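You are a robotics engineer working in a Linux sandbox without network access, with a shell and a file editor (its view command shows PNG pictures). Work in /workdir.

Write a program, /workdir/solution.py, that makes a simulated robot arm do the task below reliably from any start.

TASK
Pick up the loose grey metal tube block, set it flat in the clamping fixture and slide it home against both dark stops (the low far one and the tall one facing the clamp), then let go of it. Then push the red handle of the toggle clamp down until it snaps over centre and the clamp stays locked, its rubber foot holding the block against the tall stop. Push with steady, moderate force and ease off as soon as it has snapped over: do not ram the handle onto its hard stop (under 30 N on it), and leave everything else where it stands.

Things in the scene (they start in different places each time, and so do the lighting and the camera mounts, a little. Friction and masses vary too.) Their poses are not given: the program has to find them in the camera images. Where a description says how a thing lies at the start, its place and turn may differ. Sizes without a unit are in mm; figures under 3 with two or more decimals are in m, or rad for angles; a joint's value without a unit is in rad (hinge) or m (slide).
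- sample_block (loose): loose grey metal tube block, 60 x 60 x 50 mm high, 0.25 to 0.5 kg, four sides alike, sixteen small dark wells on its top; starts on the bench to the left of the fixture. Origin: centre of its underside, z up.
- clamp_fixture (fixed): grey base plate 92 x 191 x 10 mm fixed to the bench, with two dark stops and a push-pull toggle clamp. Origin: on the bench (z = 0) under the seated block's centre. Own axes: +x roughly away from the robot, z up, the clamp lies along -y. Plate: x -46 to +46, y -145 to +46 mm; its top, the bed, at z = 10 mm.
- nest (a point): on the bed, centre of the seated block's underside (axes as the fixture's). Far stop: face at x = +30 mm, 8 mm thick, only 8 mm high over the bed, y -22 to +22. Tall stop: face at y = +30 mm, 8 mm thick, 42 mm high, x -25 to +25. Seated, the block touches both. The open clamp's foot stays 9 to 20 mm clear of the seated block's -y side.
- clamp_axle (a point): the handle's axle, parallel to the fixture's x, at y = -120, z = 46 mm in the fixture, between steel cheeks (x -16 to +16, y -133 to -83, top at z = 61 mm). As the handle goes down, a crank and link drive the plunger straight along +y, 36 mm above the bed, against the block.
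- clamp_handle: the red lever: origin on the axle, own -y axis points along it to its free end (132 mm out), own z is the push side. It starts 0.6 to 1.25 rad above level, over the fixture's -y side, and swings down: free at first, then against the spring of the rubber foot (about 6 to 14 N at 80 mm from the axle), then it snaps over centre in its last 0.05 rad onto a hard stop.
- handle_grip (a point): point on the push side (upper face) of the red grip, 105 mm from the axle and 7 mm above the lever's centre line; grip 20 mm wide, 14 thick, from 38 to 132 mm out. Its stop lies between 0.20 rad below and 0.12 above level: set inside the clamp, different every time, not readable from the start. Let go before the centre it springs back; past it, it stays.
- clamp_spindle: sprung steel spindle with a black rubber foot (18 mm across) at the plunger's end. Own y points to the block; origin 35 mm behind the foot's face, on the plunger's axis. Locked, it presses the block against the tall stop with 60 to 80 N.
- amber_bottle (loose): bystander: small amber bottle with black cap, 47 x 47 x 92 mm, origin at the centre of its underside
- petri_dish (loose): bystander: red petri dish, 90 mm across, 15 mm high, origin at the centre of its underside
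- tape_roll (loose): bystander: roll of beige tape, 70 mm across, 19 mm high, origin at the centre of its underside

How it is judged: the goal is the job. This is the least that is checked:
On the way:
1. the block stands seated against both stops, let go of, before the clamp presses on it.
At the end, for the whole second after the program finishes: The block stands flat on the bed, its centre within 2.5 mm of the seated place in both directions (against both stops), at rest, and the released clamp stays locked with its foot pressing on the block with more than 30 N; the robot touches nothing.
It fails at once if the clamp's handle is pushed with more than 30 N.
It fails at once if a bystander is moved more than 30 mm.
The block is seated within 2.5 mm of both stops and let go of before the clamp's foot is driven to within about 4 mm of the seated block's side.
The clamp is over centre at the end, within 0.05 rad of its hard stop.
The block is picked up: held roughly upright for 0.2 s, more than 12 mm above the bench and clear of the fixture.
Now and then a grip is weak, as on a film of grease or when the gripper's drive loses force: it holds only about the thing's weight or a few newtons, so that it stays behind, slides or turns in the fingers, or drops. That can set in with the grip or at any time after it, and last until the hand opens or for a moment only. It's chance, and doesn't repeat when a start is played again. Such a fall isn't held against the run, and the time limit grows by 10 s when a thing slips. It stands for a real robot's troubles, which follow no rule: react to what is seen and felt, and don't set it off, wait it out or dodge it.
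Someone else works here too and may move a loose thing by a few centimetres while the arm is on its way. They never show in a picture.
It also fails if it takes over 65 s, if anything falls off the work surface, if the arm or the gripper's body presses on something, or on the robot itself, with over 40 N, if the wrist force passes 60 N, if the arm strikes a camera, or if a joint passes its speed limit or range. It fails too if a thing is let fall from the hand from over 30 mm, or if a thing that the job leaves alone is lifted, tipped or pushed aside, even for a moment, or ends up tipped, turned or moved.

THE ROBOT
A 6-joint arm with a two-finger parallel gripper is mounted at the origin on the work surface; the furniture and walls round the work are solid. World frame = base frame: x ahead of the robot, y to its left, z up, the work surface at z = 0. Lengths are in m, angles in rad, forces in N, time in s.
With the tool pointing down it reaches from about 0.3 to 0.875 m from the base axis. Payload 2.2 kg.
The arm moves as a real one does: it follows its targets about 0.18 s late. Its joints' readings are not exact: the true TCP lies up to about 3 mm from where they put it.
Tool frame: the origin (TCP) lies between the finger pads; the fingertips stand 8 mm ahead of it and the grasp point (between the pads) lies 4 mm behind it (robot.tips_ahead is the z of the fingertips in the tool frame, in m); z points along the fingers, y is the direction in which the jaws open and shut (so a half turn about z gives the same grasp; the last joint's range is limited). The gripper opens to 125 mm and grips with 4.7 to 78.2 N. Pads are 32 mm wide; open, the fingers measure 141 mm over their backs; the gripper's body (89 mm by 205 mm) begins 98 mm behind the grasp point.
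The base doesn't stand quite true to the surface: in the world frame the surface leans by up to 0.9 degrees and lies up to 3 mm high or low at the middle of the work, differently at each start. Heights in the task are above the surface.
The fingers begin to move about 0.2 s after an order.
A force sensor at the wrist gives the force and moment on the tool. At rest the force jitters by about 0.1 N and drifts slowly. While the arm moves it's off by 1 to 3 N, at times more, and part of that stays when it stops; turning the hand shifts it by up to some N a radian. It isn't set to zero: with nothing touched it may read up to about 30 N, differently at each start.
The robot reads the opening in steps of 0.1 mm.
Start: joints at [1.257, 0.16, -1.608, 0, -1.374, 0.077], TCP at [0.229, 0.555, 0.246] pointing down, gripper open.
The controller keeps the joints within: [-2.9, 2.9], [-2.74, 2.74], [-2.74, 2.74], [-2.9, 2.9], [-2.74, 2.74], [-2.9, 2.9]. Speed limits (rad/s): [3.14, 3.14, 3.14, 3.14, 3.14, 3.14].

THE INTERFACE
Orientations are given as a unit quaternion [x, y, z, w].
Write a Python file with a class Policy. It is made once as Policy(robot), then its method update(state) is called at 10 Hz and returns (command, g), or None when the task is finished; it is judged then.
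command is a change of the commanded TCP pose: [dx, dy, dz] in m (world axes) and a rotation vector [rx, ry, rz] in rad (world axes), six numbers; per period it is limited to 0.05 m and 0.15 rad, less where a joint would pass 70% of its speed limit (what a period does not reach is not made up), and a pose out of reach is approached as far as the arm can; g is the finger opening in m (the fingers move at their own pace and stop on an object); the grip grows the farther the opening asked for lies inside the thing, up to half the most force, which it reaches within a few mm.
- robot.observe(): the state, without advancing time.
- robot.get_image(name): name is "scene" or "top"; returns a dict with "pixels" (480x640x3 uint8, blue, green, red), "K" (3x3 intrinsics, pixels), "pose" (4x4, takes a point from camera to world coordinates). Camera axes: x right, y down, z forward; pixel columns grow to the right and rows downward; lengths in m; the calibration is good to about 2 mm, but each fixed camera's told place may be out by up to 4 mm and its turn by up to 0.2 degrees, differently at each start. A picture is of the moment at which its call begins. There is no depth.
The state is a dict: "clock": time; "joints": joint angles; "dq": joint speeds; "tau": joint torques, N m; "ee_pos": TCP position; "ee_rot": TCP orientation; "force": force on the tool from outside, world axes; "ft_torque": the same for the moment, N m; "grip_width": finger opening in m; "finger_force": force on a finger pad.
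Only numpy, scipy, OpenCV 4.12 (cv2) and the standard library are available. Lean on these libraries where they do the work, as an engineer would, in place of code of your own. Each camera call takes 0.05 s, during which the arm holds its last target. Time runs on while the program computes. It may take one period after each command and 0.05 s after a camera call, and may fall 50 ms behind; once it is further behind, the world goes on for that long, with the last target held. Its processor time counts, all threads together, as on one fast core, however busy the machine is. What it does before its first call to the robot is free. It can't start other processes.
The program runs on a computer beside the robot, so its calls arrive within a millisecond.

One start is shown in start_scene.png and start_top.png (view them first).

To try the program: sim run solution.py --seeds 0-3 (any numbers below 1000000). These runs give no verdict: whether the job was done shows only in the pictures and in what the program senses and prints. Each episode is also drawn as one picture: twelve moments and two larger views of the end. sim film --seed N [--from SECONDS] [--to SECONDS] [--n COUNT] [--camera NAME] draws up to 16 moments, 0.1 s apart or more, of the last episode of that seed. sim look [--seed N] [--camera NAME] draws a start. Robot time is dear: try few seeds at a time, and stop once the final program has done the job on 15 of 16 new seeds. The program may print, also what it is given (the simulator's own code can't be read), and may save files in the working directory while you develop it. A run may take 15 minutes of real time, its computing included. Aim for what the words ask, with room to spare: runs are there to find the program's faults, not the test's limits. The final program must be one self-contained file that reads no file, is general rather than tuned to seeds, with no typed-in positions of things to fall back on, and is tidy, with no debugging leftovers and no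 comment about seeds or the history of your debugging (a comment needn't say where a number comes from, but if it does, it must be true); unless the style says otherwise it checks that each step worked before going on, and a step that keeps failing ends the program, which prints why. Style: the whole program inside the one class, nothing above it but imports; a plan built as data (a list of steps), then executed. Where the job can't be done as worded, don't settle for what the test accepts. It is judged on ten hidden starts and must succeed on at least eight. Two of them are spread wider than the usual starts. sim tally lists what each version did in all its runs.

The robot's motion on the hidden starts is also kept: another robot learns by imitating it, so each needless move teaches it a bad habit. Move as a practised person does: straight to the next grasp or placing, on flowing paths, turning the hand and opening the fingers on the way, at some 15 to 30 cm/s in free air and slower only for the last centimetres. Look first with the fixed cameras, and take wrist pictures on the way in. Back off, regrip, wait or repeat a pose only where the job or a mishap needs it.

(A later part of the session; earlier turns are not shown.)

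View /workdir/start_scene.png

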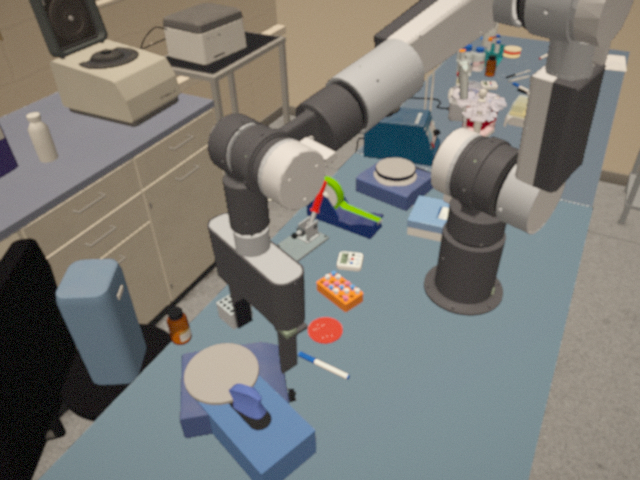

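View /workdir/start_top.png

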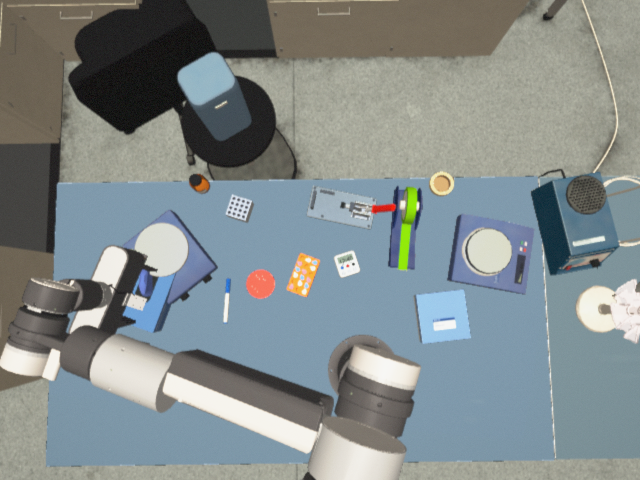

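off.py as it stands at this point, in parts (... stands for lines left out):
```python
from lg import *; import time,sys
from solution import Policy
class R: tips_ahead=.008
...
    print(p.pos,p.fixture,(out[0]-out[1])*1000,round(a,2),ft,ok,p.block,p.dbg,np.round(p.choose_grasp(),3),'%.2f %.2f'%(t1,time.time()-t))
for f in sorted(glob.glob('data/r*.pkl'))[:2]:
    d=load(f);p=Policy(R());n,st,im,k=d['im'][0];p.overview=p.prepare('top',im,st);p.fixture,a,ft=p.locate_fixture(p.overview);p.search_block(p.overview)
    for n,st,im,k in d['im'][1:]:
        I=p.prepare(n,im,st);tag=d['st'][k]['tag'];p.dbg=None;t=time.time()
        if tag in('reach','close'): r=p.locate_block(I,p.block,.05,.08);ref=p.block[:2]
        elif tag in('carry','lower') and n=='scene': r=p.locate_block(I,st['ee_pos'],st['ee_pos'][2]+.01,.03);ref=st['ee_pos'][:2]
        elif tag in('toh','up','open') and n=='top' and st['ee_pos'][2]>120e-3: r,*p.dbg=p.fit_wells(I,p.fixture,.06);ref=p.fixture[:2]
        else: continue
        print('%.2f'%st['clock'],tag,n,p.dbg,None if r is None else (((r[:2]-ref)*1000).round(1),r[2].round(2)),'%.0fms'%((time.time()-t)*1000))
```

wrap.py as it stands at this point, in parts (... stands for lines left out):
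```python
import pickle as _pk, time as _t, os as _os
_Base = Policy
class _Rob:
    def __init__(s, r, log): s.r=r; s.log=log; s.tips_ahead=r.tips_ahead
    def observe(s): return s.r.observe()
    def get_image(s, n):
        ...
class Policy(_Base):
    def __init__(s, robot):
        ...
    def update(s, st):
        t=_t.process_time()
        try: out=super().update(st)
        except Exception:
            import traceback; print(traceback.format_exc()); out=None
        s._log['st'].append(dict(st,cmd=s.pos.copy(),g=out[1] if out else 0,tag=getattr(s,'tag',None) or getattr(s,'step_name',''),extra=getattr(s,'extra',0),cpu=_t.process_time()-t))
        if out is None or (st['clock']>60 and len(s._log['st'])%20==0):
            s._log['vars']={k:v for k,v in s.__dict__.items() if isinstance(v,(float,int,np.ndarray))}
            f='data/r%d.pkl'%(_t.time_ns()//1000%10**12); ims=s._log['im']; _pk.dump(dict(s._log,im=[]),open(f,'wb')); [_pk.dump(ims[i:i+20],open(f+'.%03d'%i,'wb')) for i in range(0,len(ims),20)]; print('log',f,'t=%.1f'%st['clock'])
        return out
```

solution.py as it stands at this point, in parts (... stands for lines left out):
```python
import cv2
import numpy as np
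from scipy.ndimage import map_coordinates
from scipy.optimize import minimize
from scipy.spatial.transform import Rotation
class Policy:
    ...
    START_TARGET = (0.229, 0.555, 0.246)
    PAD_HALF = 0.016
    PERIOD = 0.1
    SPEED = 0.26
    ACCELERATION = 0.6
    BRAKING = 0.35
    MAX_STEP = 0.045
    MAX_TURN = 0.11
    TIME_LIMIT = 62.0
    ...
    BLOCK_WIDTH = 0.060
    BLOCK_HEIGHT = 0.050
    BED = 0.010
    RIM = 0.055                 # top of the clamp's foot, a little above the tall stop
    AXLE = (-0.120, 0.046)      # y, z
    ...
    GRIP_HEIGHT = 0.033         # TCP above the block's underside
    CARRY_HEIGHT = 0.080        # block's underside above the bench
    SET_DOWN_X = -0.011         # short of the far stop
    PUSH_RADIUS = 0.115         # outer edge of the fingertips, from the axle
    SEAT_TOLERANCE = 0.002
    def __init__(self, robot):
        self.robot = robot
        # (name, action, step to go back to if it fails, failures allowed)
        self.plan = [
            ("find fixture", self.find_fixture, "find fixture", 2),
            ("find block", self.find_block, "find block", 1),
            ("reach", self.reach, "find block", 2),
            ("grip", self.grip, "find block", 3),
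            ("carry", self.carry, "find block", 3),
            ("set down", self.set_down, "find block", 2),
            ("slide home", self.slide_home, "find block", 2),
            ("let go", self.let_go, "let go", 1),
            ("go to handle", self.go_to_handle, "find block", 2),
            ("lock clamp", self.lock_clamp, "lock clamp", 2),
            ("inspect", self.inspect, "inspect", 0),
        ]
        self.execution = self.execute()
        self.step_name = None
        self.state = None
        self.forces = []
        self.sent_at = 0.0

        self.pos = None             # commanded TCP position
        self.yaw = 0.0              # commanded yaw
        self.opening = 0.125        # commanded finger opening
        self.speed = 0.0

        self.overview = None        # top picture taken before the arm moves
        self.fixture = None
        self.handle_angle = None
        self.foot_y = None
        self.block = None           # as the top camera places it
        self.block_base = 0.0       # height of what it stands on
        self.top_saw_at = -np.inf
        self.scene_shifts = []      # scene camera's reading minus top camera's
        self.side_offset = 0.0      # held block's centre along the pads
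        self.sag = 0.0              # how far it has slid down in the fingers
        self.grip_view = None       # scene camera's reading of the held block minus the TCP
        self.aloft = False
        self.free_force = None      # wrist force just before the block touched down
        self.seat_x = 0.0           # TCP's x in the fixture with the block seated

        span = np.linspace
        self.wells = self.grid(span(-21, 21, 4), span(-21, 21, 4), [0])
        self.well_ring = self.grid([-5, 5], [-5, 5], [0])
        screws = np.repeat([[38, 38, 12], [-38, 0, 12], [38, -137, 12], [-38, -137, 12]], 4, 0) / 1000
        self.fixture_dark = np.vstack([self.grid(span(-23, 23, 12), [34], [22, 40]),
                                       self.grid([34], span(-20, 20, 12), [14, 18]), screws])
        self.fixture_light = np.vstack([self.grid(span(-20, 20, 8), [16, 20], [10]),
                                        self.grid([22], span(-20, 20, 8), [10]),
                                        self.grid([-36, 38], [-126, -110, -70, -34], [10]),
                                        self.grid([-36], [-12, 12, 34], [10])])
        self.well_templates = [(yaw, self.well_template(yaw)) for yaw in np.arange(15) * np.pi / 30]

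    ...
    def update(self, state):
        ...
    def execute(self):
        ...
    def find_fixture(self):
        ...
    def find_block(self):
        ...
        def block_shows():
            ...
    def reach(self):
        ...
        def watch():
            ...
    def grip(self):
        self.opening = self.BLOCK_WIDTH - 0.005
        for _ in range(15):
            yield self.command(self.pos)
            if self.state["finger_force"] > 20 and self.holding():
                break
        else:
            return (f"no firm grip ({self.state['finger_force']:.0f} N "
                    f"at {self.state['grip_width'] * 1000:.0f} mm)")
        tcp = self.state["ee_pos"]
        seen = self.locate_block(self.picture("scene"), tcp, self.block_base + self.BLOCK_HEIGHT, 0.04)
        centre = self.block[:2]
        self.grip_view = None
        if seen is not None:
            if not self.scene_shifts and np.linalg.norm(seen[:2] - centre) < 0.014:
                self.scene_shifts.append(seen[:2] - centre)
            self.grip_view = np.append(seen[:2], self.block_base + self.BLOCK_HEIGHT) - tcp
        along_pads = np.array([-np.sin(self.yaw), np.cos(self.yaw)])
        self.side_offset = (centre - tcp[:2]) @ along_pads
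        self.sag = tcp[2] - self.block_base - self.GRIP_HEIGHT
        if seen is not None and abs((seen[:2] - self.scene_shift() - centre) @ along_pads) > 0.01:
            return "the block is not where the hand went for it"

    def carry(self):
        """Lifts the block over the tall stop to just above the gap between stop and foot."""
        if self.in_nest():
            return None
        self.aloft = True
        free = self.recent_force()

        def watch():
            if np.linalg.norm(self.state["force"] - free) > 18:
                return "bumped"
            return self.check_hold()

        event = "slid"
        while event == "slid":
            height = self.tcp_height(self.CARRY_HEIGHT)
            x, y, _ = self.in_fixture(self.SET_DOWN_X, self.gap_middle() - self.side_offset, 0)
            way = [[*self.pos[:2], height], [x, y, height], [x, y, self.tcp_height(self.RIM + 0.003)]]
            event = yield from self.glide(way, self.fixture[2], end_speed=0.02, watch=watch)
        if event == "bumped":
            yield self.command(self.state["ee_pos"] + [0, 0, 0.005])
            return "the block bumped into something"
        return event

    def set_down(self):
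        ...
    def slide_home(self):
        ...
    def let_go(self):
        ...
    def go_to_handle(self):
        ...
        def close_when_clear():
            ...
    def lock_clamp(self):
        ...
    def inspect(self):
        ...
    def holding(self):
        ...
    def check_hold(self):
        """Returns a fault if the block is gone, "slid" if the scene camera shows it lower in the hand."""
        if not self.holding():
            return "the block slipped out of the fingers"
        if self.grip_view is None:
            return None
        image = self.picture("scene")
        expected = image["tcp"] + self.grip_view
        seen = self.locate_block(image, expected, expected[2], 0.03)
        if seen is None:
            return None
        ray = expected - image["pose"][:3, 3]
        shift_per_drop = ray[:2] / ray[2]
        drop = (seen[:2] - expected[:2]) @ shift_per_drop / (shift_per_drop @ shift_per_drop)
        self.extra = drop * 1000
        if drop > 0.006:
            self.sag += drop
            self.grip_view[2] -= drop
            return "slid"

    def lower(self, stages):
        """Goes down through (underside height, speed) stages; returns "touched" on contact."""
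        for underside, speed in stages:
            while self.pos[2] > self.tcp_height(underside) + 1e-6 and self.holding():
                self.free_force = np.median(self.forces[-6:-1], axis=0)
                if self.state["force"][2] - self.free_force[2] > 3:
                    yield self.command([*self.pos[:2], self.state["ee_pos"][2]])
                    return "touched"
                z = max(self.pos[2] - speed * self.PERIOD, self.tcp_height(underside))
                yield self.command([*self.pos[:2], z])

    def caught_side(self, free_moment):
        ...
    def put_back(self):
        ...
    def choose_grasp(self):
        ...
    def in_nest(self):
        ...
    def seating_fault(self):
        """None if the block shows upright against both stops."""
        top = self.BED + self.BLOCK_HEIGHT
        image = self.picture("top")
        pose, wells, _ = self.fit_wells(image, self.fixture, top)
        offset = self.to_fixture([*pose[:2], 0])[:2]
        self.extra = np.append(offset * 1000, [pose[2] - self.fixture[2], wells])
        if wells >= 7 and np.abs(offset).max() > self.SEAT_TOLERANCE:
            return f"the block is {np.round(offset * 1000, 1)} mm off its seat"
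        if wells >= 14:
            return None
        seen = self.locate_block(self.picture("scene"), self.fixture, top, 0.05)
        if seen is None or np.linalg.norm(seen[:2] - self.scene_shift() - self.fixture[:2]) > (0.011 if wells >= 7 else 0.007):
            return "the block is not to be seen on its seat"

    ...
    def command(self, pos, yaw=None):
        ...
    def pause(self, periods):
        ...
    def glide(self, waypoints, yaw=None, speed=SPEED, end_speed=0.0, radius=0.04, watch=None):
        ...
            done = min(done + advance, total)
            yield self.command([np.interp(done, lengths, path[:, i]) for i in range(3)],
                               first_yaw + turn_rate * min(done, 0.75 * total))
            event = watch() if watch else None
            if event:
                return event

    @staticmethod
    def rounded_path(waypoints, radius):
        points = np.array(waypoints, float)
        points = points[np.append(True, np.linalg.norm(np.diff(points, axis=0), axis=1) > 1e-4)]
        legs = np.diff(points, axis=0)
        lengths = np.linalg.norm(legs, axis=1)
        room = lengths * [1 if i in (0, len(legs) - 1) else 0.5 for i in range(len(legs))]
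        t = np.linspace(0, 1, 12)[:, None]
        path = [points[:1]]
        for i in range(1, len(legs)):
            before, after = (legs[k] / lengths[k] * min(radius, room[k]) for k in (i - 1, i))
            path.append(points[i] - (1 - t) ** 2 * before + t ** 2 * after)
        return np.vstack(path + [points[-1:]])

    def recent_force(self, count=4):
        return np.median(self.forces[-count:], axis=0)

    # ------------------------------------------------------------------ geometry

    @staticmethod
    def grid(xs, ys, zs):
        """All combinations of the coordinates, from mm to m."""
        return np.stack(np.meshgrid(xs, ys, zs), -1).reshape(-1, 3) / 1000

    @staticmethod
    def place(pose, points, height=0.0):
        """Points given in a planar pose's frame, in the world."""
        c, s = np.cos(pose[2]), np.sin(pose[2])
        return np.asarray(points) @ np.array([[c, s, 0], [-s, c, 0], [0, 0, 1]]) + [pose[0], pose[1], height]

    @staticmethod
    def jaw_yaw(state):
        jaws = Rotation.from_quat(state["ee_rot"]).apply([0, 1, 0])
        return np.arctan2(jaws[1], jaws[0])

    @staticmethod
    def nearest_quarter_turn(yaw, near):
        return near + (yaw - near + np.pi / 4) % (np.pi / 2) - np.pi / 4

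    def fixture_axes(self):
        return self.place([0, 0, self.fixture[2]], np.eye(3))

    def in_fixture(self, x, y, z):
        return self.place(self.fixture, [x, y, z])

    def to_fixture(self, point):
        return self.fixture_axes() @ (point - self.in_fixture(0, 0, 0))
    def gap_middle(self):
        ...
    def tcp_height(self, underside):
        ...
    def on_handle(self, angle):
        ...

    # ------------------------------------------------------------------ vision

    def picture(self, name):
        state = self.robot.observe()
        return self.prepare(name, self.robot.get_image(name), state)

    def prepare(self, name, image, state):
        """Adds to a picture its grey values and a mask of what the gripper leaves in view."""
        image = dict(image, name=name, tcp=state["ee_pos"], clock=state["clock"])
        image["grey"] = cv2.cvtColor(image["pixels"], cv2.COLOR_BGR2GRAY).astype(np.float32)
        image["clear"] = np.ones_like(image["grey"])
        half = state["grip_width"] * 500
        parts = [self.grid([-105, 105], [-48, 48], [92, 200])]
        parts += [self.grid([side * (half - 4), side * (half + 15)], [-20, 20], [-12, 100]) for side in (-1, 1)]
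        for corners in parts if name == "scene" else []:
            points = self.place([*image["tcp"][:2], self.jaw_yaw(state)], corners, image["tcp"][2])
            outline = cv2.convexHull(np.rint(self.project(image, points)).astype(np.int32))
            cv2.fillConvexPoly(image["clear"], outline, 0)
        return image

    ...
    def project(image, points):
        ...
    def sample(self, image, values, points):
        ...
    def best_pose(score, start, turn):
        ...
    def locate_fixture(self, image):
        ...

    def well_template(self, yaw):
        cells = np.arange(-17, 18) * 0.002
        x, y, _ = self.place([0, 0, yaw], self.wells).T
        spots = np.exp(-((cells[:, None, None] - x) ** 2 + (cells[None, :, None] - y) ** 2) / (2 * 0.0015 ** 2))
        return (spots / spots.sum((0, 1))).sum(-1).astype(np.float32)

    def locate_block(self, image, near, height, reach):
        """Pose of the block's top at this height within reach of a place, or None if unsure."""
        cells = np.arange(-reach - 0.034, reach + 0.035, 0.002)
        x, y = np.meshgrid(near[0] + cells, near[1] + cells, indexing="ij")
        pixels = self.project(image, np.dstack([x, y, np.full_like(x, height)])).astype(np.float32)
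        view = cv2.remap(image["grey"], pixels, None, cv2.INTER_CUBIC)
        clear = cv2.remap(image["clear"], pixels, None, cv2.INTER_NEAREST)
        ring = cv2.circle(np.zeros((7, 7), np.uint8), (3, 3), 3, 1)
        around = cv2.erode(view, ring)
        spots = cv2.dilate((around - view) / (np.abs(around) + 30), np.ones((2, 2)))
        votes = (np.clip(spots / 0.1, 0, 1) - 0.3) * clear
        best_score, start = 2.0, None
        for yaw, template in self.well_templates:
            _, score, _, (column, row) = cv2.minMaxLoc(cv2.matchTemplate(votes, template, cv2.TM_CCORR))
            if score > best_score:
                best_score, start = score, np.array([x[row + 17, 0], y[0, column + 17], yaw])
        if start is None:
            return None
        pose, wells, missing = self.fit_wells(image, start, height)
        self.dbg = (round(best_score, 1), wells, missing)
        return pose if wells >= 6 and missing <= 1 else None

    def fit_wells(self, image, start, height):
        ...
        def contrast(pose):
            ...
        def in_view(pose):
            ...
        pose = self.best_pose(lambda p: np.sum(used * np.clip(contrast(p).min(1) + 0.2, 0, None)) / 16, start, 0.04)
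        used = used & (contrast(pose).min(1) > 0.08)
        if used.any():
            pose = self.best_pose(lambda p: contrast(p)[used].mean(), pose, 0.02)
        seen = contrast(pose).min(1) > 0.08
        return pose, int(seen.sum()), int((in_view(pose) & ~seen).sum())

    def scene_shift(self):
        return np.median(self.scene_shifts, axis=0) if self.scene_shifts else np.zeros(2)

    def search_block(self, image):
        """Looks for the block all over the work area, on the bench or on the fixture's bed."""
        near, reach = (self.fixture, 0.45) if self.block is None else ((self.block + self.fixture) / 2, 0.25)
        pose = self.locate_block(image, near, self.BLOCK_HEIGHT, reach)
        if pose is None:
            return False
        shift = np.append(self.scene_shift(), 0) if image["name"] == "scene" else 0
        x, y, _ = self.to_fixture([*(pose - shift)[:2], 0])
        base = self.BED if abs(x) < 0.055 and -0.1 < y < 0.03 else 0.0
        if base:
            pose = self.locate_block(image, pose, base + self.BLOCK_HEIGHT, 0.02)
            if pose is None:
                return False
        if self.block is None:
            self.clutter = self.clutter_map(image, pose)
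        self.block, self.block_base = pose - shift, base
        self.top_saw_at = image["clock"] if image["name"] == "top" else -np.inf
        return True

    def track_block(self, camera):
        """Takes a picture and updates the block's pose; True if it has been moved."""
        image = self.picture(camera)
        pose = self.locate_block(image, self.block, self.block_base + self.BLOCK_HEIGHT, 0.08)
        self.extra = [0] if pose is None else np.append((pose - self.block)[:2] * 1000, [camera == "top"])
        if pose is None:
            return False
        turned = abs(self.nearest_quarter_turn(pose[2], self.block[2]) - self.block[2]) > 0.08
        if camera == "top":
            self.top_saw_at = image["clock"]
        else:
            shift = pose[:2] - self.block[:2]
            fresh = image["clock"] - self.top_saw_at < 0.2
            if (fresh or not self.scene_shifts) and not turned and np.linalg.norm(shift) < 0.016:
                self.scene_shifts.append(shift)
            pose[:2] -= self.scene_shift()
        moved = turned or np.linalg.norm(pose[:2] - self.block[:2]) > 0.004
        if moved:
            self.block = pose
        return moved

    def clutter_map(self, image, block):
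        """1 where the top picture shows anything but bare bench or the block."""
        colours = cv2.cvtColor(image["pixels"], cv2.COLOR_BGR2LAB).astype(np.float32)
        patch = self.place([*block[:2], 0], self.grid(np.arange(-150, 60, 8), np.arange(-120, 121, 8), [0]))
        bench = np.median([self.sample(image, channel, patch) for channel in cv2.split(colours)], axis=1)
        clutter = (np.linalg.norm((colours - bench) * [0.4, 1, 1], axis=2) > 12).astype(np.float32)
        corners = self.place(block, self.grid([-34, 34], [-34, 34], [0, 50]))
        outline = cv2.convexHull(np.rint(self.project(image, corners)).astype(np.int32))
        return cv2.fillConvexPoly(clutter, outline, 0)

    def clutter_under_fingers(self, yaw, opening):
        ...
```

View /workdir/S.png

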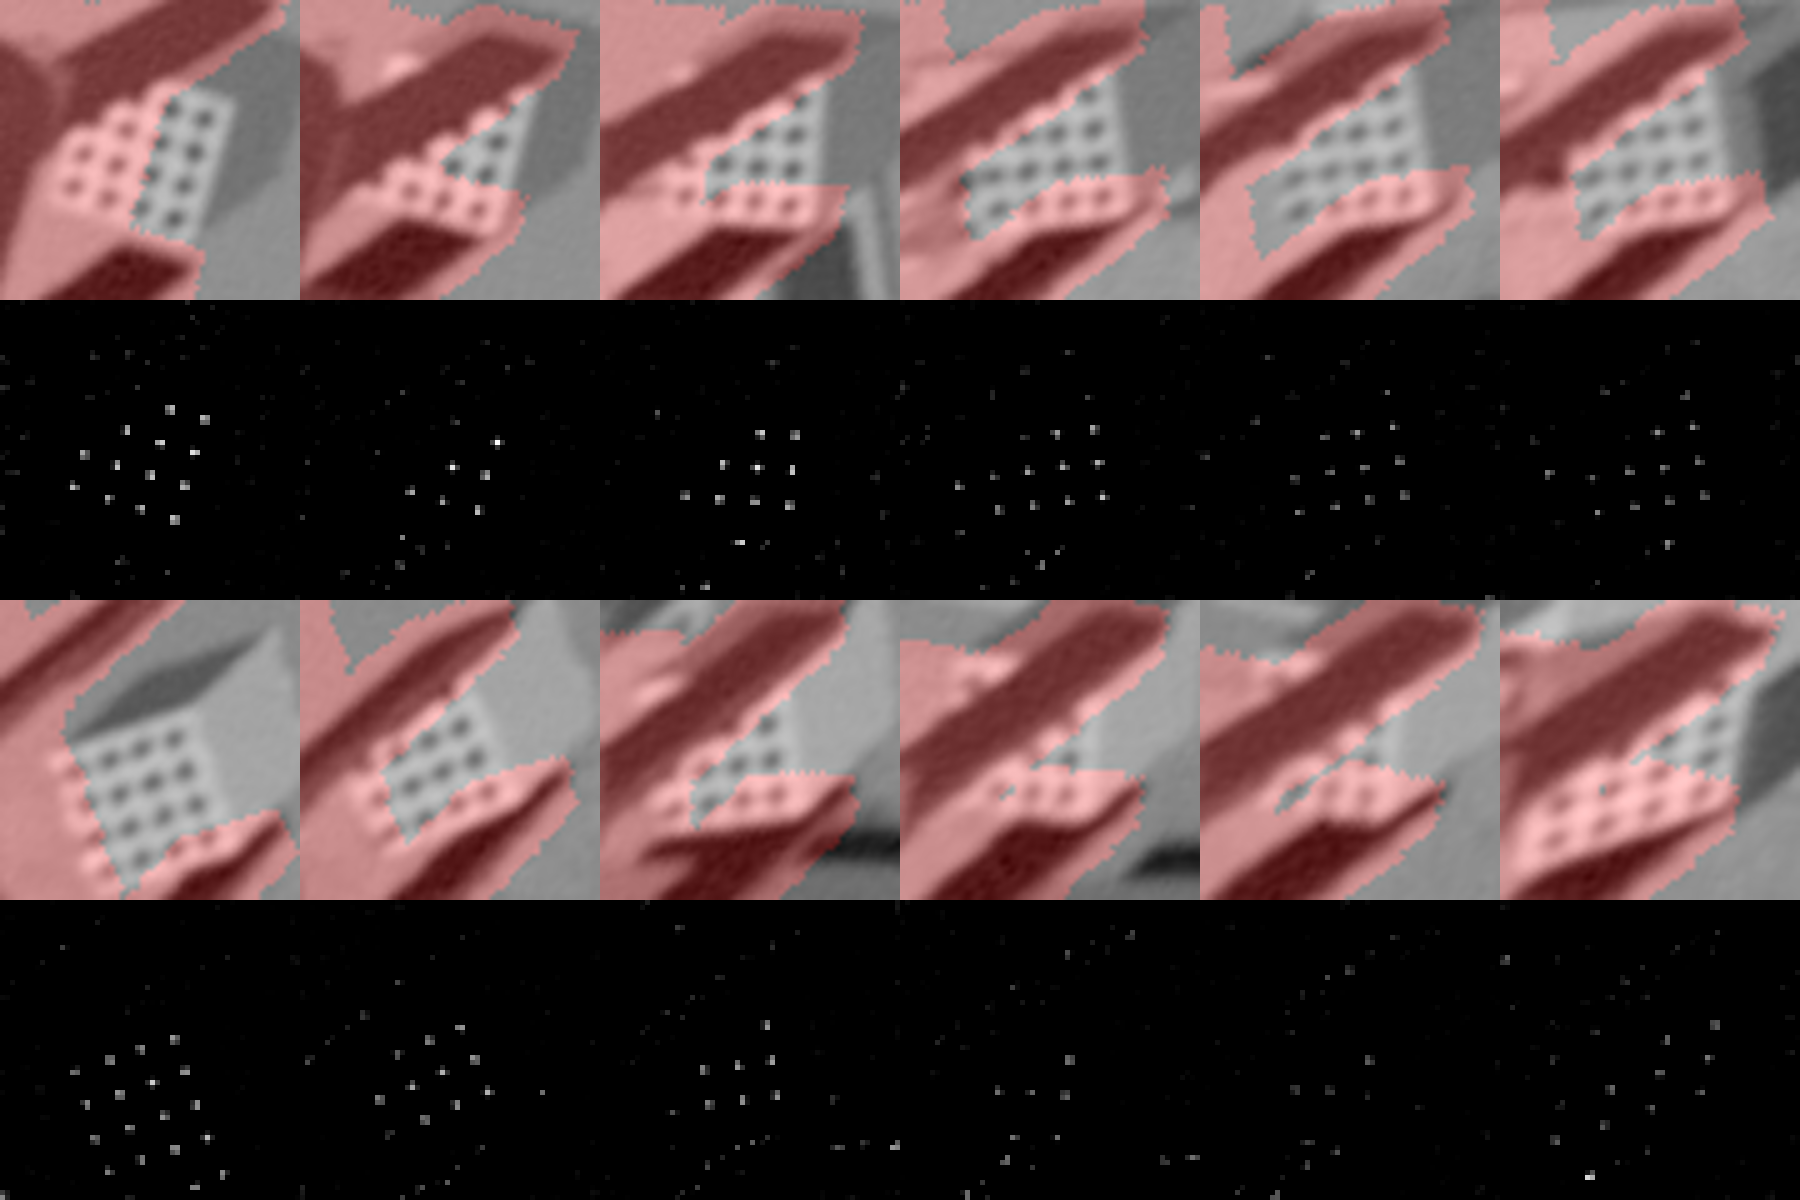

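```bash
cd /workdir; python3 - <<'E'
s=open('solution.py').read()
def rep(a,b):
    global s
    assert s.count(a)==1,a
    s=s.replace(a,b)
def between(a,b,new):
    global s
    i=s.index(a);j=s.index(b,i);s=s[:i]+new+s[j:]
rep("        self.well_ring = self.grid([-5, 5], [-5, 5], [0])\n","        self.well_arms = np.array([[6, 0, 0], [0, 6, 0], [4, 4, 0], [4, -4, 0]]) / 1000\n")
between("    def prepare(","    @staticmethod\n    def project",'''    @staticmethod
    def prepare(name, image, state):
        grey = cv2.cvtColor(image["pixels"], cv2.COLOR_BGR2GRAY).astype(np.float32)
        return dict(image, name=name, grey=grey, state=state)

    def clear_view(self, image, height):
        """1 where the gripper does not hide what lies at this height from the scene camera."""
        clear = np.ones_like(image["grey"])
        if image["name"] != "scene":
            return clear
        state = image["state"]
        tcp, half = state["ee_pos"], state["grip_width"] * 500
        lowest = max(-12, (height - tcp[2]) * 1000)
        parts = [self.grid([-105, 105], [-48, 48], [92, 200])]
        parts += [self.grid([side * (half - 5), side * (half + 16)], [-21, 21], [lowest, 100]) for side in (-1, 1)]
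        for corners in parts:
            cv2.fillConvexPoly(clear, self.outline(image, self.place([*tcp[:2], self.jaw_yaw(state)], corners, tcp[2])), 0)
        return clear

    def outline(self, image, points):
        return cv2.convexHull(np.rint(self.project(image, points)).astype(np.int32))

''')
between("    def locate_block(","    def scene_shift",'''    def match_wells(self, image, near, height, reach):
        """Best block pose within reach of a place, the wells seen, and those missing in clear view."""
        cells = np.arange(-reach - 0.034, reach + 0.035, 0.002)
        x, y = np.meshgrid(near[0] + cells, near[1] + cells, indexing="ij")
        pixels = self.project(image, np.dstack([x, y, np.full_like(x, height)])).astype(np.float32)
        view = cv2.remap(image["grey"], pixels, None, cv2.INTER_CUBIC)
        clear = self.clear_view(image, height)
        arms = np.rint(self.well_arms[:, :2] / 0.002).astype(int)
        around = np.min([np.roll(view, arm, (0, 1)) + np.roll(view, -arm, (0, 1)) for arm in arms], axis=0) / 2
        spots = cv2.dilate((around - view) / (np.abs(around) + 30), np.ones((2, 2)))
        votes = self.well_votes(spots, cv2.remap(clear, pixels, None, cv2.INTER_NEAREST)).astype(np.float32)
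        # Of equally good matches to a partly hidden top, the nearest wins.
        remoteness = 0.1 * np.hypot(x - near[0], y - near[1])[17:-17, 17:-17] / reach
        best_score, start = -np.inf, None
        for yaw, template in self.well_templates:
            scores = cv2.matchTemplate(votes, template, cv2.TM_CCORR) - remoteness
            _, score, _, (column, row) = cv2.minMaxLoc(scores)
            if score > best_score:
                best_score, start = score, np.array([x[row + 17, 0], y[0, column + 17], yaw])

        def contrast(pose):
            return self.well_contrast(image, self.place(pose, self.wells, height))

        used = contrast(start).min(-1) > 0.03
        if used.sum() < 4:
            return start, 0, 16
        pose = self.best_pose(lambda p: contrast(p)[used].mean(), start, 0.03)
        seen = contrast(pose).min(-1) > 0.04
        in_view = self.sample(image, clear, self.place(pose, self.wells, height)) > 0.7
        self.dbg = (round(best_score, 1), seen.sum(), (in_view & ~seen).sum())
        return pose, seen.sum(), (in_view & ~seen).sum()

    def well_contrast(self, image, points):
        """How much darker each point is than its two neighbours, along each of four directions."""
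        centres = self.sample(image, image["grey"], points)[..., None]
        around = sum(self.sample(image, image["grey"], points[..., None, :] + side * self.well_arms)
                     for side in (-1, 1)) / 2
        return (around - centres) / (around + 30)

    @staticmethod
    def well_votes(contrast, clear):
        """Positive for a well, negative for a place in clear view that has none."""
        likeness = np.clip((contrast - 0.01) / 0.07, 0, 1)
        return likeness - 0.5 * (1 - likeness) * clear

    def locate_block(self, image, near, height, reach):
        pose, wells, missing = self.match_wells(image, near, height, reach)
        return pose if wells >= 8 and missing <= 1 else None

''')
rep('''        corners = self.place(block, self.grid([-34, 34], [-34, 34], [0, 50]))
        outline = cv2.convexHull(np.rint(self.project(image, corners)).astype(np.int32))
        return cv2.fillConvexPoly(clutter, outline, 0)''','''        corners = self.place(block, self.grid([-34, 34], [-34, 34], [0, 50]))
        return cv2.fillConvexPoly(clutter, self.outline(image, corners), 0)''')
s=s.replace('image["clock"]','image["state"]["clock"]')
between('''        if self.grip_view is None:
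            return None
        image''',"    def lower(",'''        if self.grip_view is None:
            return None
        image = self.picture("scene")
        top = image["state"]["ee_pos"] + self.grip_view
        wells = self.place([*top[:2], self.jaw_yaw(image["state"])], self.wells, top[2])
        drops = np.arange(-4, 26)
        play = self.grid([-2, 0, 2], [-2, 0, 2], [0])
        points = wells + play[:, None, None] - self.grid([0], [0], drops)[:, None]
        clear = self.sample(image, self.clear_view(image, top[2]), points)
        scores = self.well_votes(self.well_contrast(image, points).min(-1), clear).sum(-1).max(0)
        drop = drops[scores.argmax()]
        self.extra = [drop, scores.max(), scores[drops <= 2].max()]
        if drop >= 5 and scores.max() > max(5, scores[drops <= 2].max() + 2.5):
            self.sag += drop / 1000
            self.grip_view[2] -= drop / 1000
            return "slid"

''')
rep('''        image = self.picture("top")
        pose, wells, _ = self.fit_wells(image, self.fixture, top)
''','''        pose, wells, _ = self.match_wells(self.picture("top"), self.fixture, top, 0.03)
''')
rep("pose[2] - self.fixture[2], wells]","self.nearest_quarter_turn(pose[2], self.fixture[2]) - self.fixture[2], wells]")
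open('solution.py','w').write(s)
s=open('off.py').read()
rep("r,*p.dbg=p.fit_wells(I,p.fixture,.06)","r,*p.dbg=p.match_wells(I,p.fixture,.06,.03)")
open('off.py','w').write(s)
E
python3 off.py | grep -v 'reach top (.*16.*0.,'| sed 's/np.float64//g;s/np.int64//g;s/array//g'
```

```text
[0.226  0.5503 0.2408] [0.4868 0.2354 0.137 ] [0.0065 0.0851 0.2028] 1.15 -0.044 True [0.3416 0.3355 1.2646] (15.6, (16), (0)) [-0.306  0.125] 0.02 0.11
[0.2276 0.555  0.2463] [ 0.4715  0.1558 -0.2424] [ 0.045   0.033  -0.4368] 0.8 -0.045 True [0.4247 0.2904 1.2375] (15.7, (16), (0)) [-0.333  0.125] 0.03 0.11
[0.2261 0.5503 0.2409] [ 0.4866  0.1319 -0.209 ] [ 0.0185  0.0077 -0.4764] 0.95 -0.047 True [0.5051 0.3506 0.3266] (15.7, (16), (0)) [-1.244  0.125] 0.04 0.14
[0.2261 0.5498 0.2374] [ 0.4889  0.1853 -0.0075] [ 0.1046  0.033  -0.6782] 1.05 -0.044 True [0.4293 0.4083 1.009 ] (15.6, (16), (0)) [-0.562  0.105] 0.02 0.11
[0.2274 0.5544 0.2424] [ 0.5046  0.2241 -0.1313] [ 0.0342 -0.0445 -0.8995] 0.9 -0.049 True [0.3806 0.3505 0.685 ] (15.1, (16), (0)) [-0.886  0.125] 0.02 0.11
[0.2259 0.5499 0.2374] [ 0.5087  0.2125 -0.2163] [-0.0284 -0.0046  0.7335] 0.95 -0.043 True [0.4574 0.355  0.9851] (15.5, (16), (0)) [-0.586  0.125] 0.03 0.15
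[0.2273 0.5543 0.2425] [ 0.4796  0.1816 -0.0924] [ 0.0369  0.0006 -0.4071] 1.05 -0.044 True [0.4358 0.4295 1.1593] (15.5, (16), (0)) [-0.411  0.105] 0.04 0.15
[0.226  0.5498 0.2374] [ 0.4804  0.1662 -0.1513] [ 0.0483 -0.0497  1.079 ] 0.95 -0.044 True [0.4151 0.3751 0.6743] (15.5, (16), (0)) [-0.897  0.125] 0.04 0.15
[0.226  0.5503 0.2408] [0.512  0.1995 0.0679] [-0.039  -0.0462 -0.4212] 1.1 -0.0495 True [0.4321 0.4263 0.8401] (15.7, (16), (0)) [0.84  0.125] 0.04 0.14
[0.226  0.5502 0.2408] [0.4494 0.1797 0.0723] [-0.0139 -0.     -0.3509] 1.05 -0.0485 True [0.4281 0.3721 0.6231] (15.7, (16), (0)) [0.623 0.125] 0.03 0.14
[0.2258 0.5498 0.2374] [ 0.5125  0.1958 -0.1838] [ 0.1097  0.0201 -0.5244] 0.85 -0.045 True [0.4102 0.2907 0.9709] (15.7, (16), (0)) [-0.6    0.125] 0.03 0.14
[0.226  0.5497 0.2374] [ 0.4757  0.3226 -0.2351] [-0.0199  0.0147 -0.4514] 0.9 -0.042 True [0.3546 0.2888 1.3764] (15.5, (16), (0)) [-0.194  0.088] 0.03 0.12
[0.2261 0.5498 0.2374] [ 0.4551  0.1673 -0.1749] [-0.045  -0.0777  0.4649] 0.8 -0.044 True [0.3768 0.3285 0.9341] (15.7, (16), (0)) [-0.637  0.125] 0.03 0.12
[0.226  0.5503 0.2409] [ 0.5148  0.2284 -0.1433] [-0.0834  0.0219  0.9993] 0.8 -0.043 True [0.4145 0.3192 1.1538] (15.7, (16), (0)) [-0.417  0.105] 0.04 0.13
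0.20 reach scene (8.0, (4), (0)) None 14ms
0.40 reach scene (8.6, (8), (0)) (([74.8, 19.1]), (1.45)) 13ms
0.60 reach scene (8.6, (5), (0)) None 11ms
0.80 reach scene (8.6, (5), (0)) None 9ms
1.00 reach scene (9.1, (8), (0)) (([ 3. , -0.8]), (1.28)) 14ms
1.20 reach scene (10.5, (9), (0)) (([ 2.6, -0.3]), (1.24)) 12ms
1.40 reach scene (10.6, (8), (0)) (([ 3.2, -0.5]), (1.28)) 14ms
1.60 reach scene (11.3, (10), (0)) (([ 3.3, -0.7]), (1.28)) 14ms
1.80 reach scene (13.0, (13), (0)) (([ 2.9, -0.5]), (1.27)) 14ms
2.00 reach scene (14.3, (14), (0)) (([ 3.2, -0.7]), (1.27)) 14ms
2.20 reach scene (15.5, (15), (0)) (([ 3.2, -0.6]), (1.28)) 13ms
2.35 reach top (13.5, (15), (1)) (([ -4.1, -13.1]), (1.26)) 10ms
2.40 reach scene (15.6, (16), (0)) (([ 3.2, -0.5]), (1.27)) 13ms
2.55 reach top (10.4, (12), (4)) None 14ms
2.60 reach scene (15.6, (16), (0)) (([ 3.2, -0.5]), (1.27)) 14ms
2.75 reach top (7.4, (10), (6)) None 15ms
2.80 reach scene (15.5, (16), (0)) (([ 3.1, -0.6]), (1.28)) 10ms
2.95 reach top (7.7, (9), (7)) None 15ms
3.00 reach scene (14.8, (15), (0)) (([ 2.9, -0.6]), (1.27)) 15ms
3.15 reach top (8.1, (9), (7)) None 12ms
3.20 reach scene (14.8, (15), (0)) (([ 2.9, -0.6]), (1.27)) 13ms
3.35 reach top (6.4, (7), (9)) None 11ms
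3.40 reach scene (14.7, (15), (0)) (([ 2.9, -0.6]), (1.27)) 13ms
3.55 reach top (6.7, (7), (9)) None 15ms
3.60 reach scene (14.8, (15), (0)) (([ 3.1, -0.5]), (1.27)) 15ms
3.75 reach top (6.5, (8), (8)) None 12ms
3.80 reach scene (15.1, (15), (0)) (([ 3. , -0.5]), (1.27)) 13ms
4.05 close top (6.4, (9), (7)) None 14ms
4.10 close scene (14.8, (15), (0)) (([ 3. , -0.6]), (1.27)) 13ms
7.00 carry scene (12.1, (11), (0)) (([10.8, -8.5]), (1.3)) 18ms
7.20 carry scene (11.4, (12), (0)) (([10.3, -8.6]), (1.28)) 17ms
7.40 carry scene (11.5, (11), (0)) (([10.6, -8.2]), (1.29)) 15ms
7.60 carry scene (12.2, (8), (0)) (([11.6, -7.6]), (1.37)) 19ms
7.80 carry scene (13.3, (14), (0)) (([11.7, -6.9]), (1.4)) 17ms
8.00 carry scene (13.0, (13), (0)) (([-1.5, -4.3]), (1.49)) 16ms
8.20 carry scene (14.3, (13), (0)) (([13.1, -4.2]), (0.0)) 16ms
8.40 carry scene (14.5, (14), (0)) (([13.6, -2.9]), (0.08)) 16ms
8.60 carry scene (14.0, (15), (0)) (([13.7, -1.8]), (0.13)) 18ms
8.80 carry scene (13.7, (14), (0)) (([14.2, -1.6]), (0.15)) 18ms
9.00 carry scene (13.7, (15), (0)) (([13.8, -1.2]), (0.17)) 17ms
9.20 carry scene (13.6, (14), (0)) (([14.1, -0.8]), (0.18)) 16ms
9.40 carry scene (14.0, (14), (0)) (([14. , -0.9]), (0.16)) 18ms
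9.60 carry scene (14.0, (15), (0)) (([13.8, -1.1]), (0.16)) 20ms
9.90 lower scene (13.8, (14), (0)) (([13.9, -0.9]), (0.16)) 18ms
19.05 toh top [(5), (11)] (([ -1.1, -27. ]), (0.24)) 15ms
19.25 toh top [0, 16] (([30., 28.]), (0.52)) 7ms
19.45 toh top [(4), (12)] (([28.5, -8.9]), (1.31)) 16ms
19.65 toh top [(4), (12)] (([ 30.9, -25.9]), (-0.17)) 22ms
19.85 toh top [(5), (11)] (([30. , 22.6]), (1.45)) 17ms
20.05 toh top [(5), (11)] (([-10.8,  26.2]), (0.18)) 18ms
20.25 toh top [(10), (6)] (([-9.3, 13.9]), (0.13)) 17ms
20.45 toh top [(13), (3)] (([-7.3, -0. ]), (0.14)) 17ms
28.05 up top [(16), (0)] (([-7.2,  0.4]), (0.13)) 17ms
0.33 reach scene (12.8, (12), (0)) (([-6.5,  4.4]), (0.32)) 12ms
0.53 reach scene (13.1, (12), (0)) (([-6.5,  4.4]), (0.33)) 15ms
0.73 reach scene (11.8, (12), (0)) (([-6.4,  4.4]), (0.32)) 14ms
0.93 reach scene (11.4, (10), (0)) (([-6.5,  4.4]), (0.32)) 13ms
1.13 reach scene (10.7, (9), (0)) (([-6.6,  4.8]), (0.31)) 14ms
1.33 reach scene (10.0, (6), (0)) None 14ms
1.53 reach scene (11.0, (7), (0)) None 14ms
1.73 reach scene (11.6, (9), (1)) (([-19.3,   0.6]), (0.37)) 13ms
1.93 reach scene (14.4, (13), (0)) (([-6. ,  4.7]), (0.35)) 13ms
2.13 reach scene (15.4, (16), (0)) (([-6.4,  4.5]), (0.32)) 14ms
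2.33 reach scene (15.6, (16), (0)) (([-6.5,  4.5]), (0.32)) 14ms
2.53 reach scene (15.6, (16), (0)) (([-6.5,  4.4]), (0.32)) 13ms
2.68 reach top (15.8, (16), (0)) (([16.7, -9. ]), (0.32)) 9ms
2.73 reach scene (15.5, (16), (0)) (([10.3, -4.3]), (0.32)) 9ms
2.88 reach top (15.8, (16), (0)) (([16.7, -8.9]), (0.32)) 8ms
2.93 reach scene (15.5, (16), (0)) (([10.3, -4.3]), (0.32)) 9ms
3.08 reach top (14.8, (16), (0)) (([  3.4, -13.3]), (0.33)) 8ms
3.13 reach scene (15.5, (16), (0)) (([10.3, -4.3]), (0.32)) 9ms
3.28 reach top (14.9, (15), (1)) (([  3.5, -13.3]), (0.32)) 10ms
3.33 reach scene (15.5, (16), (0)) (([10.3, -4.3]), (0.32)) 9ms
3.48 reach top (15.7, (16), (0)) (([16.6, -9. ]), (0.32)) 9ms
3.53 reach scene (15.5, (16), (0)) (([10.3, -4.3]), (0.32)) 8ms
3.68 reach top (12.6, (11), (5)) None 9ms
3.73 reach scene (15.5, (16), (0)) (([10.3, -4.3]), (0.32)) 9ms
3.88 reach top (12.9, (13), (3)) None 9ms
3.93 reach scene (15.5, (16), (0)) (([10.2, -4.3]), (0.32)) 10ms
4.08 reach top (11.3, (10), (6)) None 9ms
4.13 reach scene (15.5, (16), (0)) (([10.3, -4.3]), (0.32)) 9ms
4.28 reach top (9.5, (11), (5)) None 10ms
4.33 reach scene (15.5, (16), (0)) (([10.2, -4.3]), (0.32)) 9ms
4.48 reach top (8.8, (10), (6)) None 10ms
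4.53 reach scene (15.5, (16), (0)) (([10.3, -4.3]), (0.32)) 9ms
4.78 close top (7.8, (8), (8)) None 11ms
4.83 close scene (15.5, (16), (0)) (([10.2, -4.3]), (0.32)) 10ms
7.73 carry scene (14.3, (15), (0)) (([18.1, -7.2]), (0.42)) 12ms
7.93 carry scene (14.3, (15), (0)) (([18., -7.]), (0.42)) 13ms
8.13 carry scene (14.2, (13), (0)) (([17.6, -7.1]), (0.42)) 13ms
8.33 carry scene (14.0, (14), (0)) (([17.5, -7.3]), (0.41)) 12ms
8.53 carry scene (13.9, (13), (0)) (([16.1, -8.8]), (0.31)) 15ms
8.73 carry scene (13.6, (13), (0)) (([ 14.8, -10.2]), (0.22)) 16ms
8.93 carry scene (13.6, (13), (0)) (([ 13.5, -11.7]), (0.15)) 15ms
9.13 carry scene (11.4, (9), (0)) (([ -2.4, -13.8]), (0.07)) 18ms
9.33 carry scene (10.6, (10), (0)) (([ 24.3, -15. ]), (1.48)) 17ms
9.53 carry scene (8.0, (5), (0)) None 18ms
9.73 carry scene (8.7, (5), (0)) None 21ms
9.93 carry scene (7.5, (3), (0)) None 19ms
10.13 carry scene (7.8, (6), (0)) None 18ms
10.33 carry scene (8.4, (5), (0)) None 19ms
10.53 carry scene None None 8ms
10.73 carry scene (8.2, (5), (0)) None 20ms
11.03 lower scene (9.2, (5), (2)) None 19ms
21.18 toh top [(5), (11)] (([ 21.4, -11.9]), (0.53)) 16ms
21.38 toh top [(7), (9)] (([ 22.7, -30.8]), (0.49)) 18ms
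21.58 toh top [(6), (10)] (([ 25.8, -21. ]), (1.38)) 17ms
21.78 toh top [(3), (13)] (([ 29. , -30.2]), (0.18)) 16ms
21.98 toh top [(5), (11)] (([-7.4, 17.3]), (1.45)) 16ms
22.18 toh top [(5), (11)] (([-23.3,   8.7]), (1.32)) 16ms
22.38 toh top [(5), (11)] (([-10.5,   3.3]), (1.33)) 19ms
22.58 toh top [(5), (11)] (([-23.4,   9.2]), (1.35)) 14ms
22.78 toh top [(5), (11)] (([-23.4,   9.2]), (1.35)) 15ms
```

```bash
cd /workdir; cat > ed.py <<'E'
class Ed:
    def __init__(s,f): s.f=f; s.s=open(f).read()
    def rep(s,a,b):
        assert s.s.count(a)==1,(s.s.count(a),a)
        s.s=s.s.replace(a,b)
    def between(s,a,b,new):
        i=s.s.index(a);j=s.s.index(b,i);s.s=s.s[:i]+new+s.s[j:]
    def save(s): open(s.f,'w').write(s.s)
E
python3 - <<'E'
from ed import Ed
e=Ed('solution.py')
e.rep("self.well_arms = np.array([[6, 0, 0], [0, 6, 0], [4, 4, 0], [4, -4, 0]]) / 1000","""arms = np.array([[6, 0, 0], [0, 6, 0], [4, 4, 0], [4, -4, 0]]) / 1000
        self.well_ring = np.vstack([arms, -arms])""")
e.between("        arms = np.rint(self.well_arms","        votes =","""        ring = [np.roll(view, arm, (0, 1)) for arm in np.rint(self.well_ring[:, :2] / 0.002).astype(int)]
        spots = cv2.dilate(self.spot_strength(view, np.array(ring)), np.ones((2, 2)))
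""")
e.between("        def contrast(pose):","        in_view =","""        def readings(pose):
            return self.read_wells(image, self.place(pose, self.wells, height))

        def depth(pose):
            centres, ring = readings(pose)
            return (ring.mean(0) - centres)[used].mean() / 200

        used = self.spot_strength(*readings(start)) > 0
        if used.sum() < 4:
            return start, 0, 16
        pose = self.best_pose(depth, start, 0.03)
        seen = self.spot_strength(*readings(pose)) > 0.025
""")
e.between("    def well_contrast(","    @staticmethod\n    def well_votes",'''    def read_wells(self, image, points):
        """Grey values at points and on a small ring round each."""
        return (self.sample(image, image["grey"], points),
                np.array([self.sample(image, image["grey"], points + arm) for arm in self.well_ring]))

    @staticmethod
    def spot_strength(centres, ring):
        """Positive for a dark spot on even ground, but not for lines and edges."""
        around = ((ring[:4] + ring[4:]) / 2).min(0)
        slope = np.abs(ring[:4] - ring[4:]).max(0)
        return (around - centres - KK * slope) / (np.abs(around) + 30)

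''')
e.rep("self.well_contrast(image, points).min(-1), clear","self.spot_strength(*self.read_wells(image, points)), clear")
e.rep("(contrast - 0.01) / 0.07","strength / 0.05");e.rep("well_votes(contrast, clear)","well_votes(strength, clear)")
e.s=e.s.replace("KK","0.3")
e.save()
E
python3 off.py | grep -v 'reach top (.*16.*0.,'| sed 's/np.float64//g;s/np.int64//g;s/array//g;s/[()]//g' | tail -n +13
```

```text
[0.2261 0.5498 0.2374] [ 0.4551  0.1673 -0.1749] [-0.045  -0.0777  0.4649] 0.8 -0.044 True [0.3768 0.3285 0.9341] 15.3, 16, 0 [-0.637  0.125] 0.02 0.10
[0.226  0.5503 0.2409] [ 0.5148  0.2284 -0.1433] [-0.0834  0.0219  0.9993] 0.8 -0.043 True [0.4145 0.3192 1.1539] 15.4, 16, 0 [-0.417  0.105] 0.02 0.10
0.20 reach scene None None 3ms
0.40 reach scene 4.1, 0, 0 None 12ms
0.60 reach scene 4.6, 0, 0 None 11ms
0.80 reach scene None None 3ms
1.00 reach scene 5.0, 5, 0 None 12ms
1.20 reach scene 6.4, 6, 0 None 13ms
1.40 reach scene 7.1, 6, 0 None 16ms
1.60 reach scene 7.7, 8, 0 [ 3.3, -0.5], 1.27 12ms
1.80 reach scene 9.6, 9, 0 [ 3.2, -0.4], 1.27 12ms
2.00 reach scene 10.7, 11, 0 [ 3.2, -0.5], 1.27 12ms
2.20 reach scene 13.4, 14, 0 [ 3.2, -0.5], 1.27 13ms
2.35 reach top 12.5, 14, 2 None 11ms
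2.40 reach scene 15.3, 16, 0 [ 3.2, -0.5], 1.27 13ms
2.55 reach top 7.7, 9, 7 None 13ms
2.60 reach scene 15.3, 16, 0 [ 3.2, -0.5], 1.27 13ms
2.75 reach top None None 3ms
2.80 reach scene 13.6, 14, 0 [ 3.2, -0.6], 1.27 13ms
2.95 reach top 0.8, 4, 12 None 12ms
3.00 reach scene 13.2, 13, 0 [ 3.1, -0.5], 1.27 13ms
3.15 reach top -0.8, 4, 12 None 11ms
3.20 reach scene 12.4, 13, 0 [ 3.2, -0.5], 1.27 14ms
3.35 reach top None None 3ms
3.40 reach scene 13.1, 13, 0 [ 3.2, -0.5], 1.27 14ms
3.55 reach top 0.1, 5, 11 None 10ms
3.60 reach scene 13.4, 13, 0 [ 3.2, -0.5], 1.27 15ms
3.75 reach top 0.2, 6, 10 None 11ms
3.80 reach scene 12.7, 13, 0 [ 3.1, -0.5], 1.27 15ms
4.05 close top None None 3ms
4.10 close scene 13.1, 13, 0 [ 3.1, -0.5], 1.27 13ms
7.00 carry scene 7.2, 6, 0 None 16ms
7.20 carry scene 5.9, 6, 0 None 17ms
7.40 carry scene 6.0, 6, 0 None 16ms
7.60 carry scene 6.1, 6, 0 None 15ms
7.80 carry scene 8.4, 8, 0 [11.6, -6.7], 1.4 16ms
8.00 carry scene 9.1, 9, 0 [-1.6, -4.2], 1.48 17ms
8.20 carry scene 9.9, 10, 0 [13. , -4.1], -0.0 15ms
8.40 carry scene 9.9, 11, 0 [-0.6, -3.9], 0.06 15ms
8.60 carry scene 11.1, 10, 0 [-0.2, -3.5], 0.12 14ms
8.80 carry scene 10.9, 12, 0 [ 0.1, -3.4], 0.14 16ms
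9.00 carry scene 10.6, 10, 0 [-0.2, -3.4], 0.16 14ms
9.20 carry scene 10.6, 12, 0 [-0.1, -3.3], 0.16 15ms
9.40 carry scene 10.7, 12, 0 [-0. , -3.1], 0.15 15ms
9.60 carry scene 10.6, 10, 0 [13.6, -1. ], 0.15 17ms
9.90 lower scene 10.5, 11, 0 [-0.1, -3.1], 0.15 16ms
19.05 toh top [0, 16] [  0., -28.], 0.21 6ms
19.25 toh top [0, 16] [ 26., -30.], 1.36 6ms
19.45 toh top [0, 16] [-20.,  14.], 0.73 6ms
19.65 toh top [0, 16] [-16.6, -18.7], 0.64 18ms
19.85 toh top [0, 16] [ 28., -26.], 0.52 6ms
20.05 toh top [0, 16] [-8., 14.], 0.1 6ms
20.25 toh top [8, 8] [-9.1, 13.6], 0.15 16ms
20.45 toh top [12, 4] [-9.2, 13.6], 0.15 15ms
28.05 up top [16, 0] [-7.2,  0.4], 0.13 15ms
0.33 reach scene 9.6, 10, 0 [-6.5,  4.4], 0.32 13ms
0.53 reach scene 9.8, 10, 0 [-6.5,  4.4], 0.33 13ms
0.73 reach scene 9.5, 10, 0 [-6.4,  4.4], 0.32 12ms
0.93 reach scene 8.5, 8, 0 [-6.5,  4.5], 0.32 13ms
1.13 reach scene 6.7, 6, 0 None 14ms
1.33 reach scene 5.7, 5, 0 None 13ms
1.53 reach scene None None 3ms
1.73 reach scene None None 3ms
1.93 reach scene 10.8, 11, 0 [-6.4,  4.7], 0.33 14ms
2.13 reach scene 13.9, 15, 1 [-6.4,  4.5], 0.32 14ms
2.33 reach scene 15.3, 16, 0 [-6.4,  4.5], 0.32 11ms
2.53 reach scene 15.3, 16, 0 [-6.4,  4.5], 0.32 10ms
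2.68 reach top 15.6, 16, 0 [16.7, -9. ], 0.32 11ms
2.73 reach scene 15.1, 16, 0 [10.3, -4.3], 0.32 11ms
2.88 reach top 15.6, 16, 0 [16.7, -8.9], 0.32 11ms
2.93 reach scene 15.0, 16, 0 [10.3, -4.3], 0.32 12ms
3.08 reach top 13.7, 14, 2 None 12ms
3.13 reach scene 15.1, 16, 0 [10.3, -4.3], 0.32 12ms
3.28 reach top 12.8, 14, 2 None 11ms
3.33 reach scene 15.0, 16, 0 [10.3, -4.3], 0.32 11ms
3.48 reach top 12.7, 12, 4 None 11ms
3.53 reach scene 15.1, 16, 0 [10.3, -4.3], 0.33 10ms
3.68 reach top 2.6, 6, 10 None 12ms
3.73 reach scene 15.1, 16, 0 [10.3, -4.3], 0.32 11ms
3.88 reach top 5.1, 6, 10 None 15ms
3.93 reach scene 15.1, 16, 0 [10.2, -4.3], 0.32 13ms
4.08 reach top 5.7, 6, 10 None 14ms
4.13 reach scene 15.0, 16, 0 [10.3, -4.3], 0.32 11ms
4.28 reach top 3.4, 7, 9 None 12ms
4.33 reach scene 15.0, 16, 0 [10.2, -4.3], 0.32 11ms
4.48 reach top 2.7, 4, 12 None 12ms
4.53 reach scene 15.0, 16, 0 [10.3, -4.3], 0.32 12ms
4.78 close top 3.1, 6, 10 None 12ms
4.83 close scene 15.0, 16, 0 [10.2, -4.3], 0.32 14ms
7.73 carry scene 11.1, 11, 0 [  5. , -13.2], 0.42 16ms
7.93 carry scene 11.1, 11, 0 [  4.8, -12.8], 0.42 16ms
8.13 carry scene 11.1, 11, 0 [  4.4, -12.9], 0.41 16ms
8.33 carry scene 9.3, 10, 0 [  3.7, -12.9], 0.37 17ms
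8.53 carry scene 9.8, 10, 0 [  2.6, -13.2], 0.31 16ms
8.73 carry scene 8.2, 8, 0 [  1. , -13.6], 0.24 16ms
8.93 carry scene 7.8, 8, 0 [ -0.9, -13.8], 0.15 17ms
9.13 carry scene 6.2, 7, 0 None 17ms
9.33 carry scene 4.9, 5, 0 None 18ms
9.53 carry scene 4.1, 4, 0 None 18ms
9.73 carry scene None None 6ms
9.93 carry scene 3.5, 3, 0 None 19ms
10.13 carry scene 4.1, 4, 0 None 17ms
10.33 carry scene 3.8, 3, 1 None 15ms
10.53 carry scene 3.5, 4, 0 None 16ms
10.73 carry scene 4.2, 4, 0 None 20ms
11.03 lower scene 4.3, 4, 0 None 16ms
21.18 toh top [0, 16] [  0., -28.], 0.42 6ms
21.38 toh top [0, 16] [-20., -28.], 1.26 6ms
21.58 toh top [0, 16] [30., 16.], 0.1 6ms
21.78 toh top [0, 16] [18., 18.], 1.15 6ms
21.98 toh top [0, 16] [30., 20.], 0.21 6ms
22.18 toh top [0, 16] [-12.,  14.], 1.05 6ms
22.38 toh top [2, 14] [-10.1,   3.8], 1.32 15ms
22.58 toh top [0, 16] [-22.,   8.], 1.36 6ms
22.78 toh top [2, 14] [-10. ,   5.4], 1.36 14ms
```

```bash
cd /workdir; python3 - <<'E'
from ed import Ed
e=Ed('solution.py')
e.between("        # Of equally good","        best_score, start = -np.inf","""        # A partly hidden top also fits one row off: the expected place wins unless clearly worse.
        remoteness = 1.5 * np.minimum(np.hypot(x - near[0], y - near[1])[17:-17, 17:-17] / 0.014, 1)
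""")
e.rep("""        pose = self.locate_block(image, self.block, self.block_base + self.BLOCK_HEIGHT, 0.08)""","""        expected = self.block[:2] + self.scene_shift() * (camera == "scene")
        pose = self.locate_block(image, expected, self.block_base + self.BLOCK_HEIGHT, 0.08)""")
e.between("        seen = self.locate_block(self.picture(\"scene\"), tcp","    def carry(",'''        jaws, pads, _ = self.place([0, 0, self.yaw], np.eye(3))
        self.side_offset = (self.block[:2] - tcp[:2]) @ pads[:2]
        self.sag = tcp[2] - self.block_base - self.GRIP_HEIGHT
        top = self.block_base + self.BLOCK_HEIGHT
        expected = (tcp + self.side_offset * pads)[:2] + self.scene_shift()
        pose, wells, missing = self.match_wells(self.picture("scene"), expected, top, 0.04)
        self.extra = np.append((pose[:2] - expected) * 1000, [wells, missing])
        self.grip_view = np.append(pose[:2], top) - tcp if wells >= 5 and missing <= 1 else None
        if wells >= 8 and missing <= 1 and abs((pose[:2] - expected) @ pads[:2]) > 0.012:
            return "the block is not where the hand went for it"

''')
e.rep("""        if wells >= 7 and np.abs""","""        if wells >= 8 and np.abs""")
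e.between('''        seen = self.locate_block(self.picture("scene"), self.fixture''',"    # -----",'''        expected = self.fixture[:2] + self.scene_shift()
        seen = self.locate_block(self.picture("scene"), expected, top, 0.05)
        if seen is not None: self.extra = np.append(self.extra, (seen[:2] - expected) * 1000)
        if seen is None or np.linalg.norm(seen[:2] - expected) > (0.011 if wells >= 8 else 0.007):
            return "the block is not to be seen on its seat"

''')
e.save()
e=Ed('wrap.py')
e.rep("cpu=_t.process_time()-t))","cpu=_t.process_time()-t,yaw=s.yaw)); s.extra=0")
e.save()
E
cat > go.sh <<'E'
cat solution.py wrap.py > dev.py; sim run dev.py --seeds $1 | tee last.txt
E
sh go.sh 1-4
```

```text
seed 1: ran (15.66 s, 0.16 s of it while the program computed)
  peaks (forces smoothed over 0.04 s; joint_speed as a share of its limit): {'wrist_N': 13.94, 'joint_speed': 0.39}
  printed:
    done: block seated and clamp locked
    log data/r221182718789.pkl t=14.3
seed 2: ran (22.16 s, 0.16 s of it while the program computed)
  peaks (forces smoothed over 0.04 s; joint_speed as a share of its limit): {'wrist_N': 38.58, 'joint_speed': 0.34}; upsets: ['sample_block was moved 19 mm at 1.8 s']
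  printed:
    'lock clamp': the handle is blocked; going back to 'lock clamp'
    'lock clamp': the handle is blocked; going back to 'lock clamp'
    stopped: 'lock clamp' failed: the handle is blocked
    log data/r221204368828.pkl t=20.9
seed 3: ran (17.17 s, 0.17 s of it while the program computed)
  peaks (forces smoothed over 0.04 s; joint_speed as a share of its limit): {'wrist_N': 16.9, 'joint_speed': 0.31}; upsets: ['sample_block was moved 25 mm at 0.7 s']
  printed:
    done: block seated and clamp locked
    log data/r221187275844.pkl t=15.8
seed 4: ran (16.35 s, 0.15 s of it while the program computed)
  peaks (forces smoothed over 0.04 s; joint_speed as a share of its limit): {'wrist_N': 15.18, 'joint_speed': 0.3}
  printed:
    done: block seated and clamp locked
    log data/r221180444000.pkl t=15.0
seed 1 drawn, picture: /workdir/pics/film_22_1.png
seed 2 drawn, picture: /workdir/pics/film_22_2.png
seed 3 drawn, picture: /workdir/pics/film_22_3.png
seed 4 drawn, picture: /workdir/pics/film_22_4.png
4 run
```

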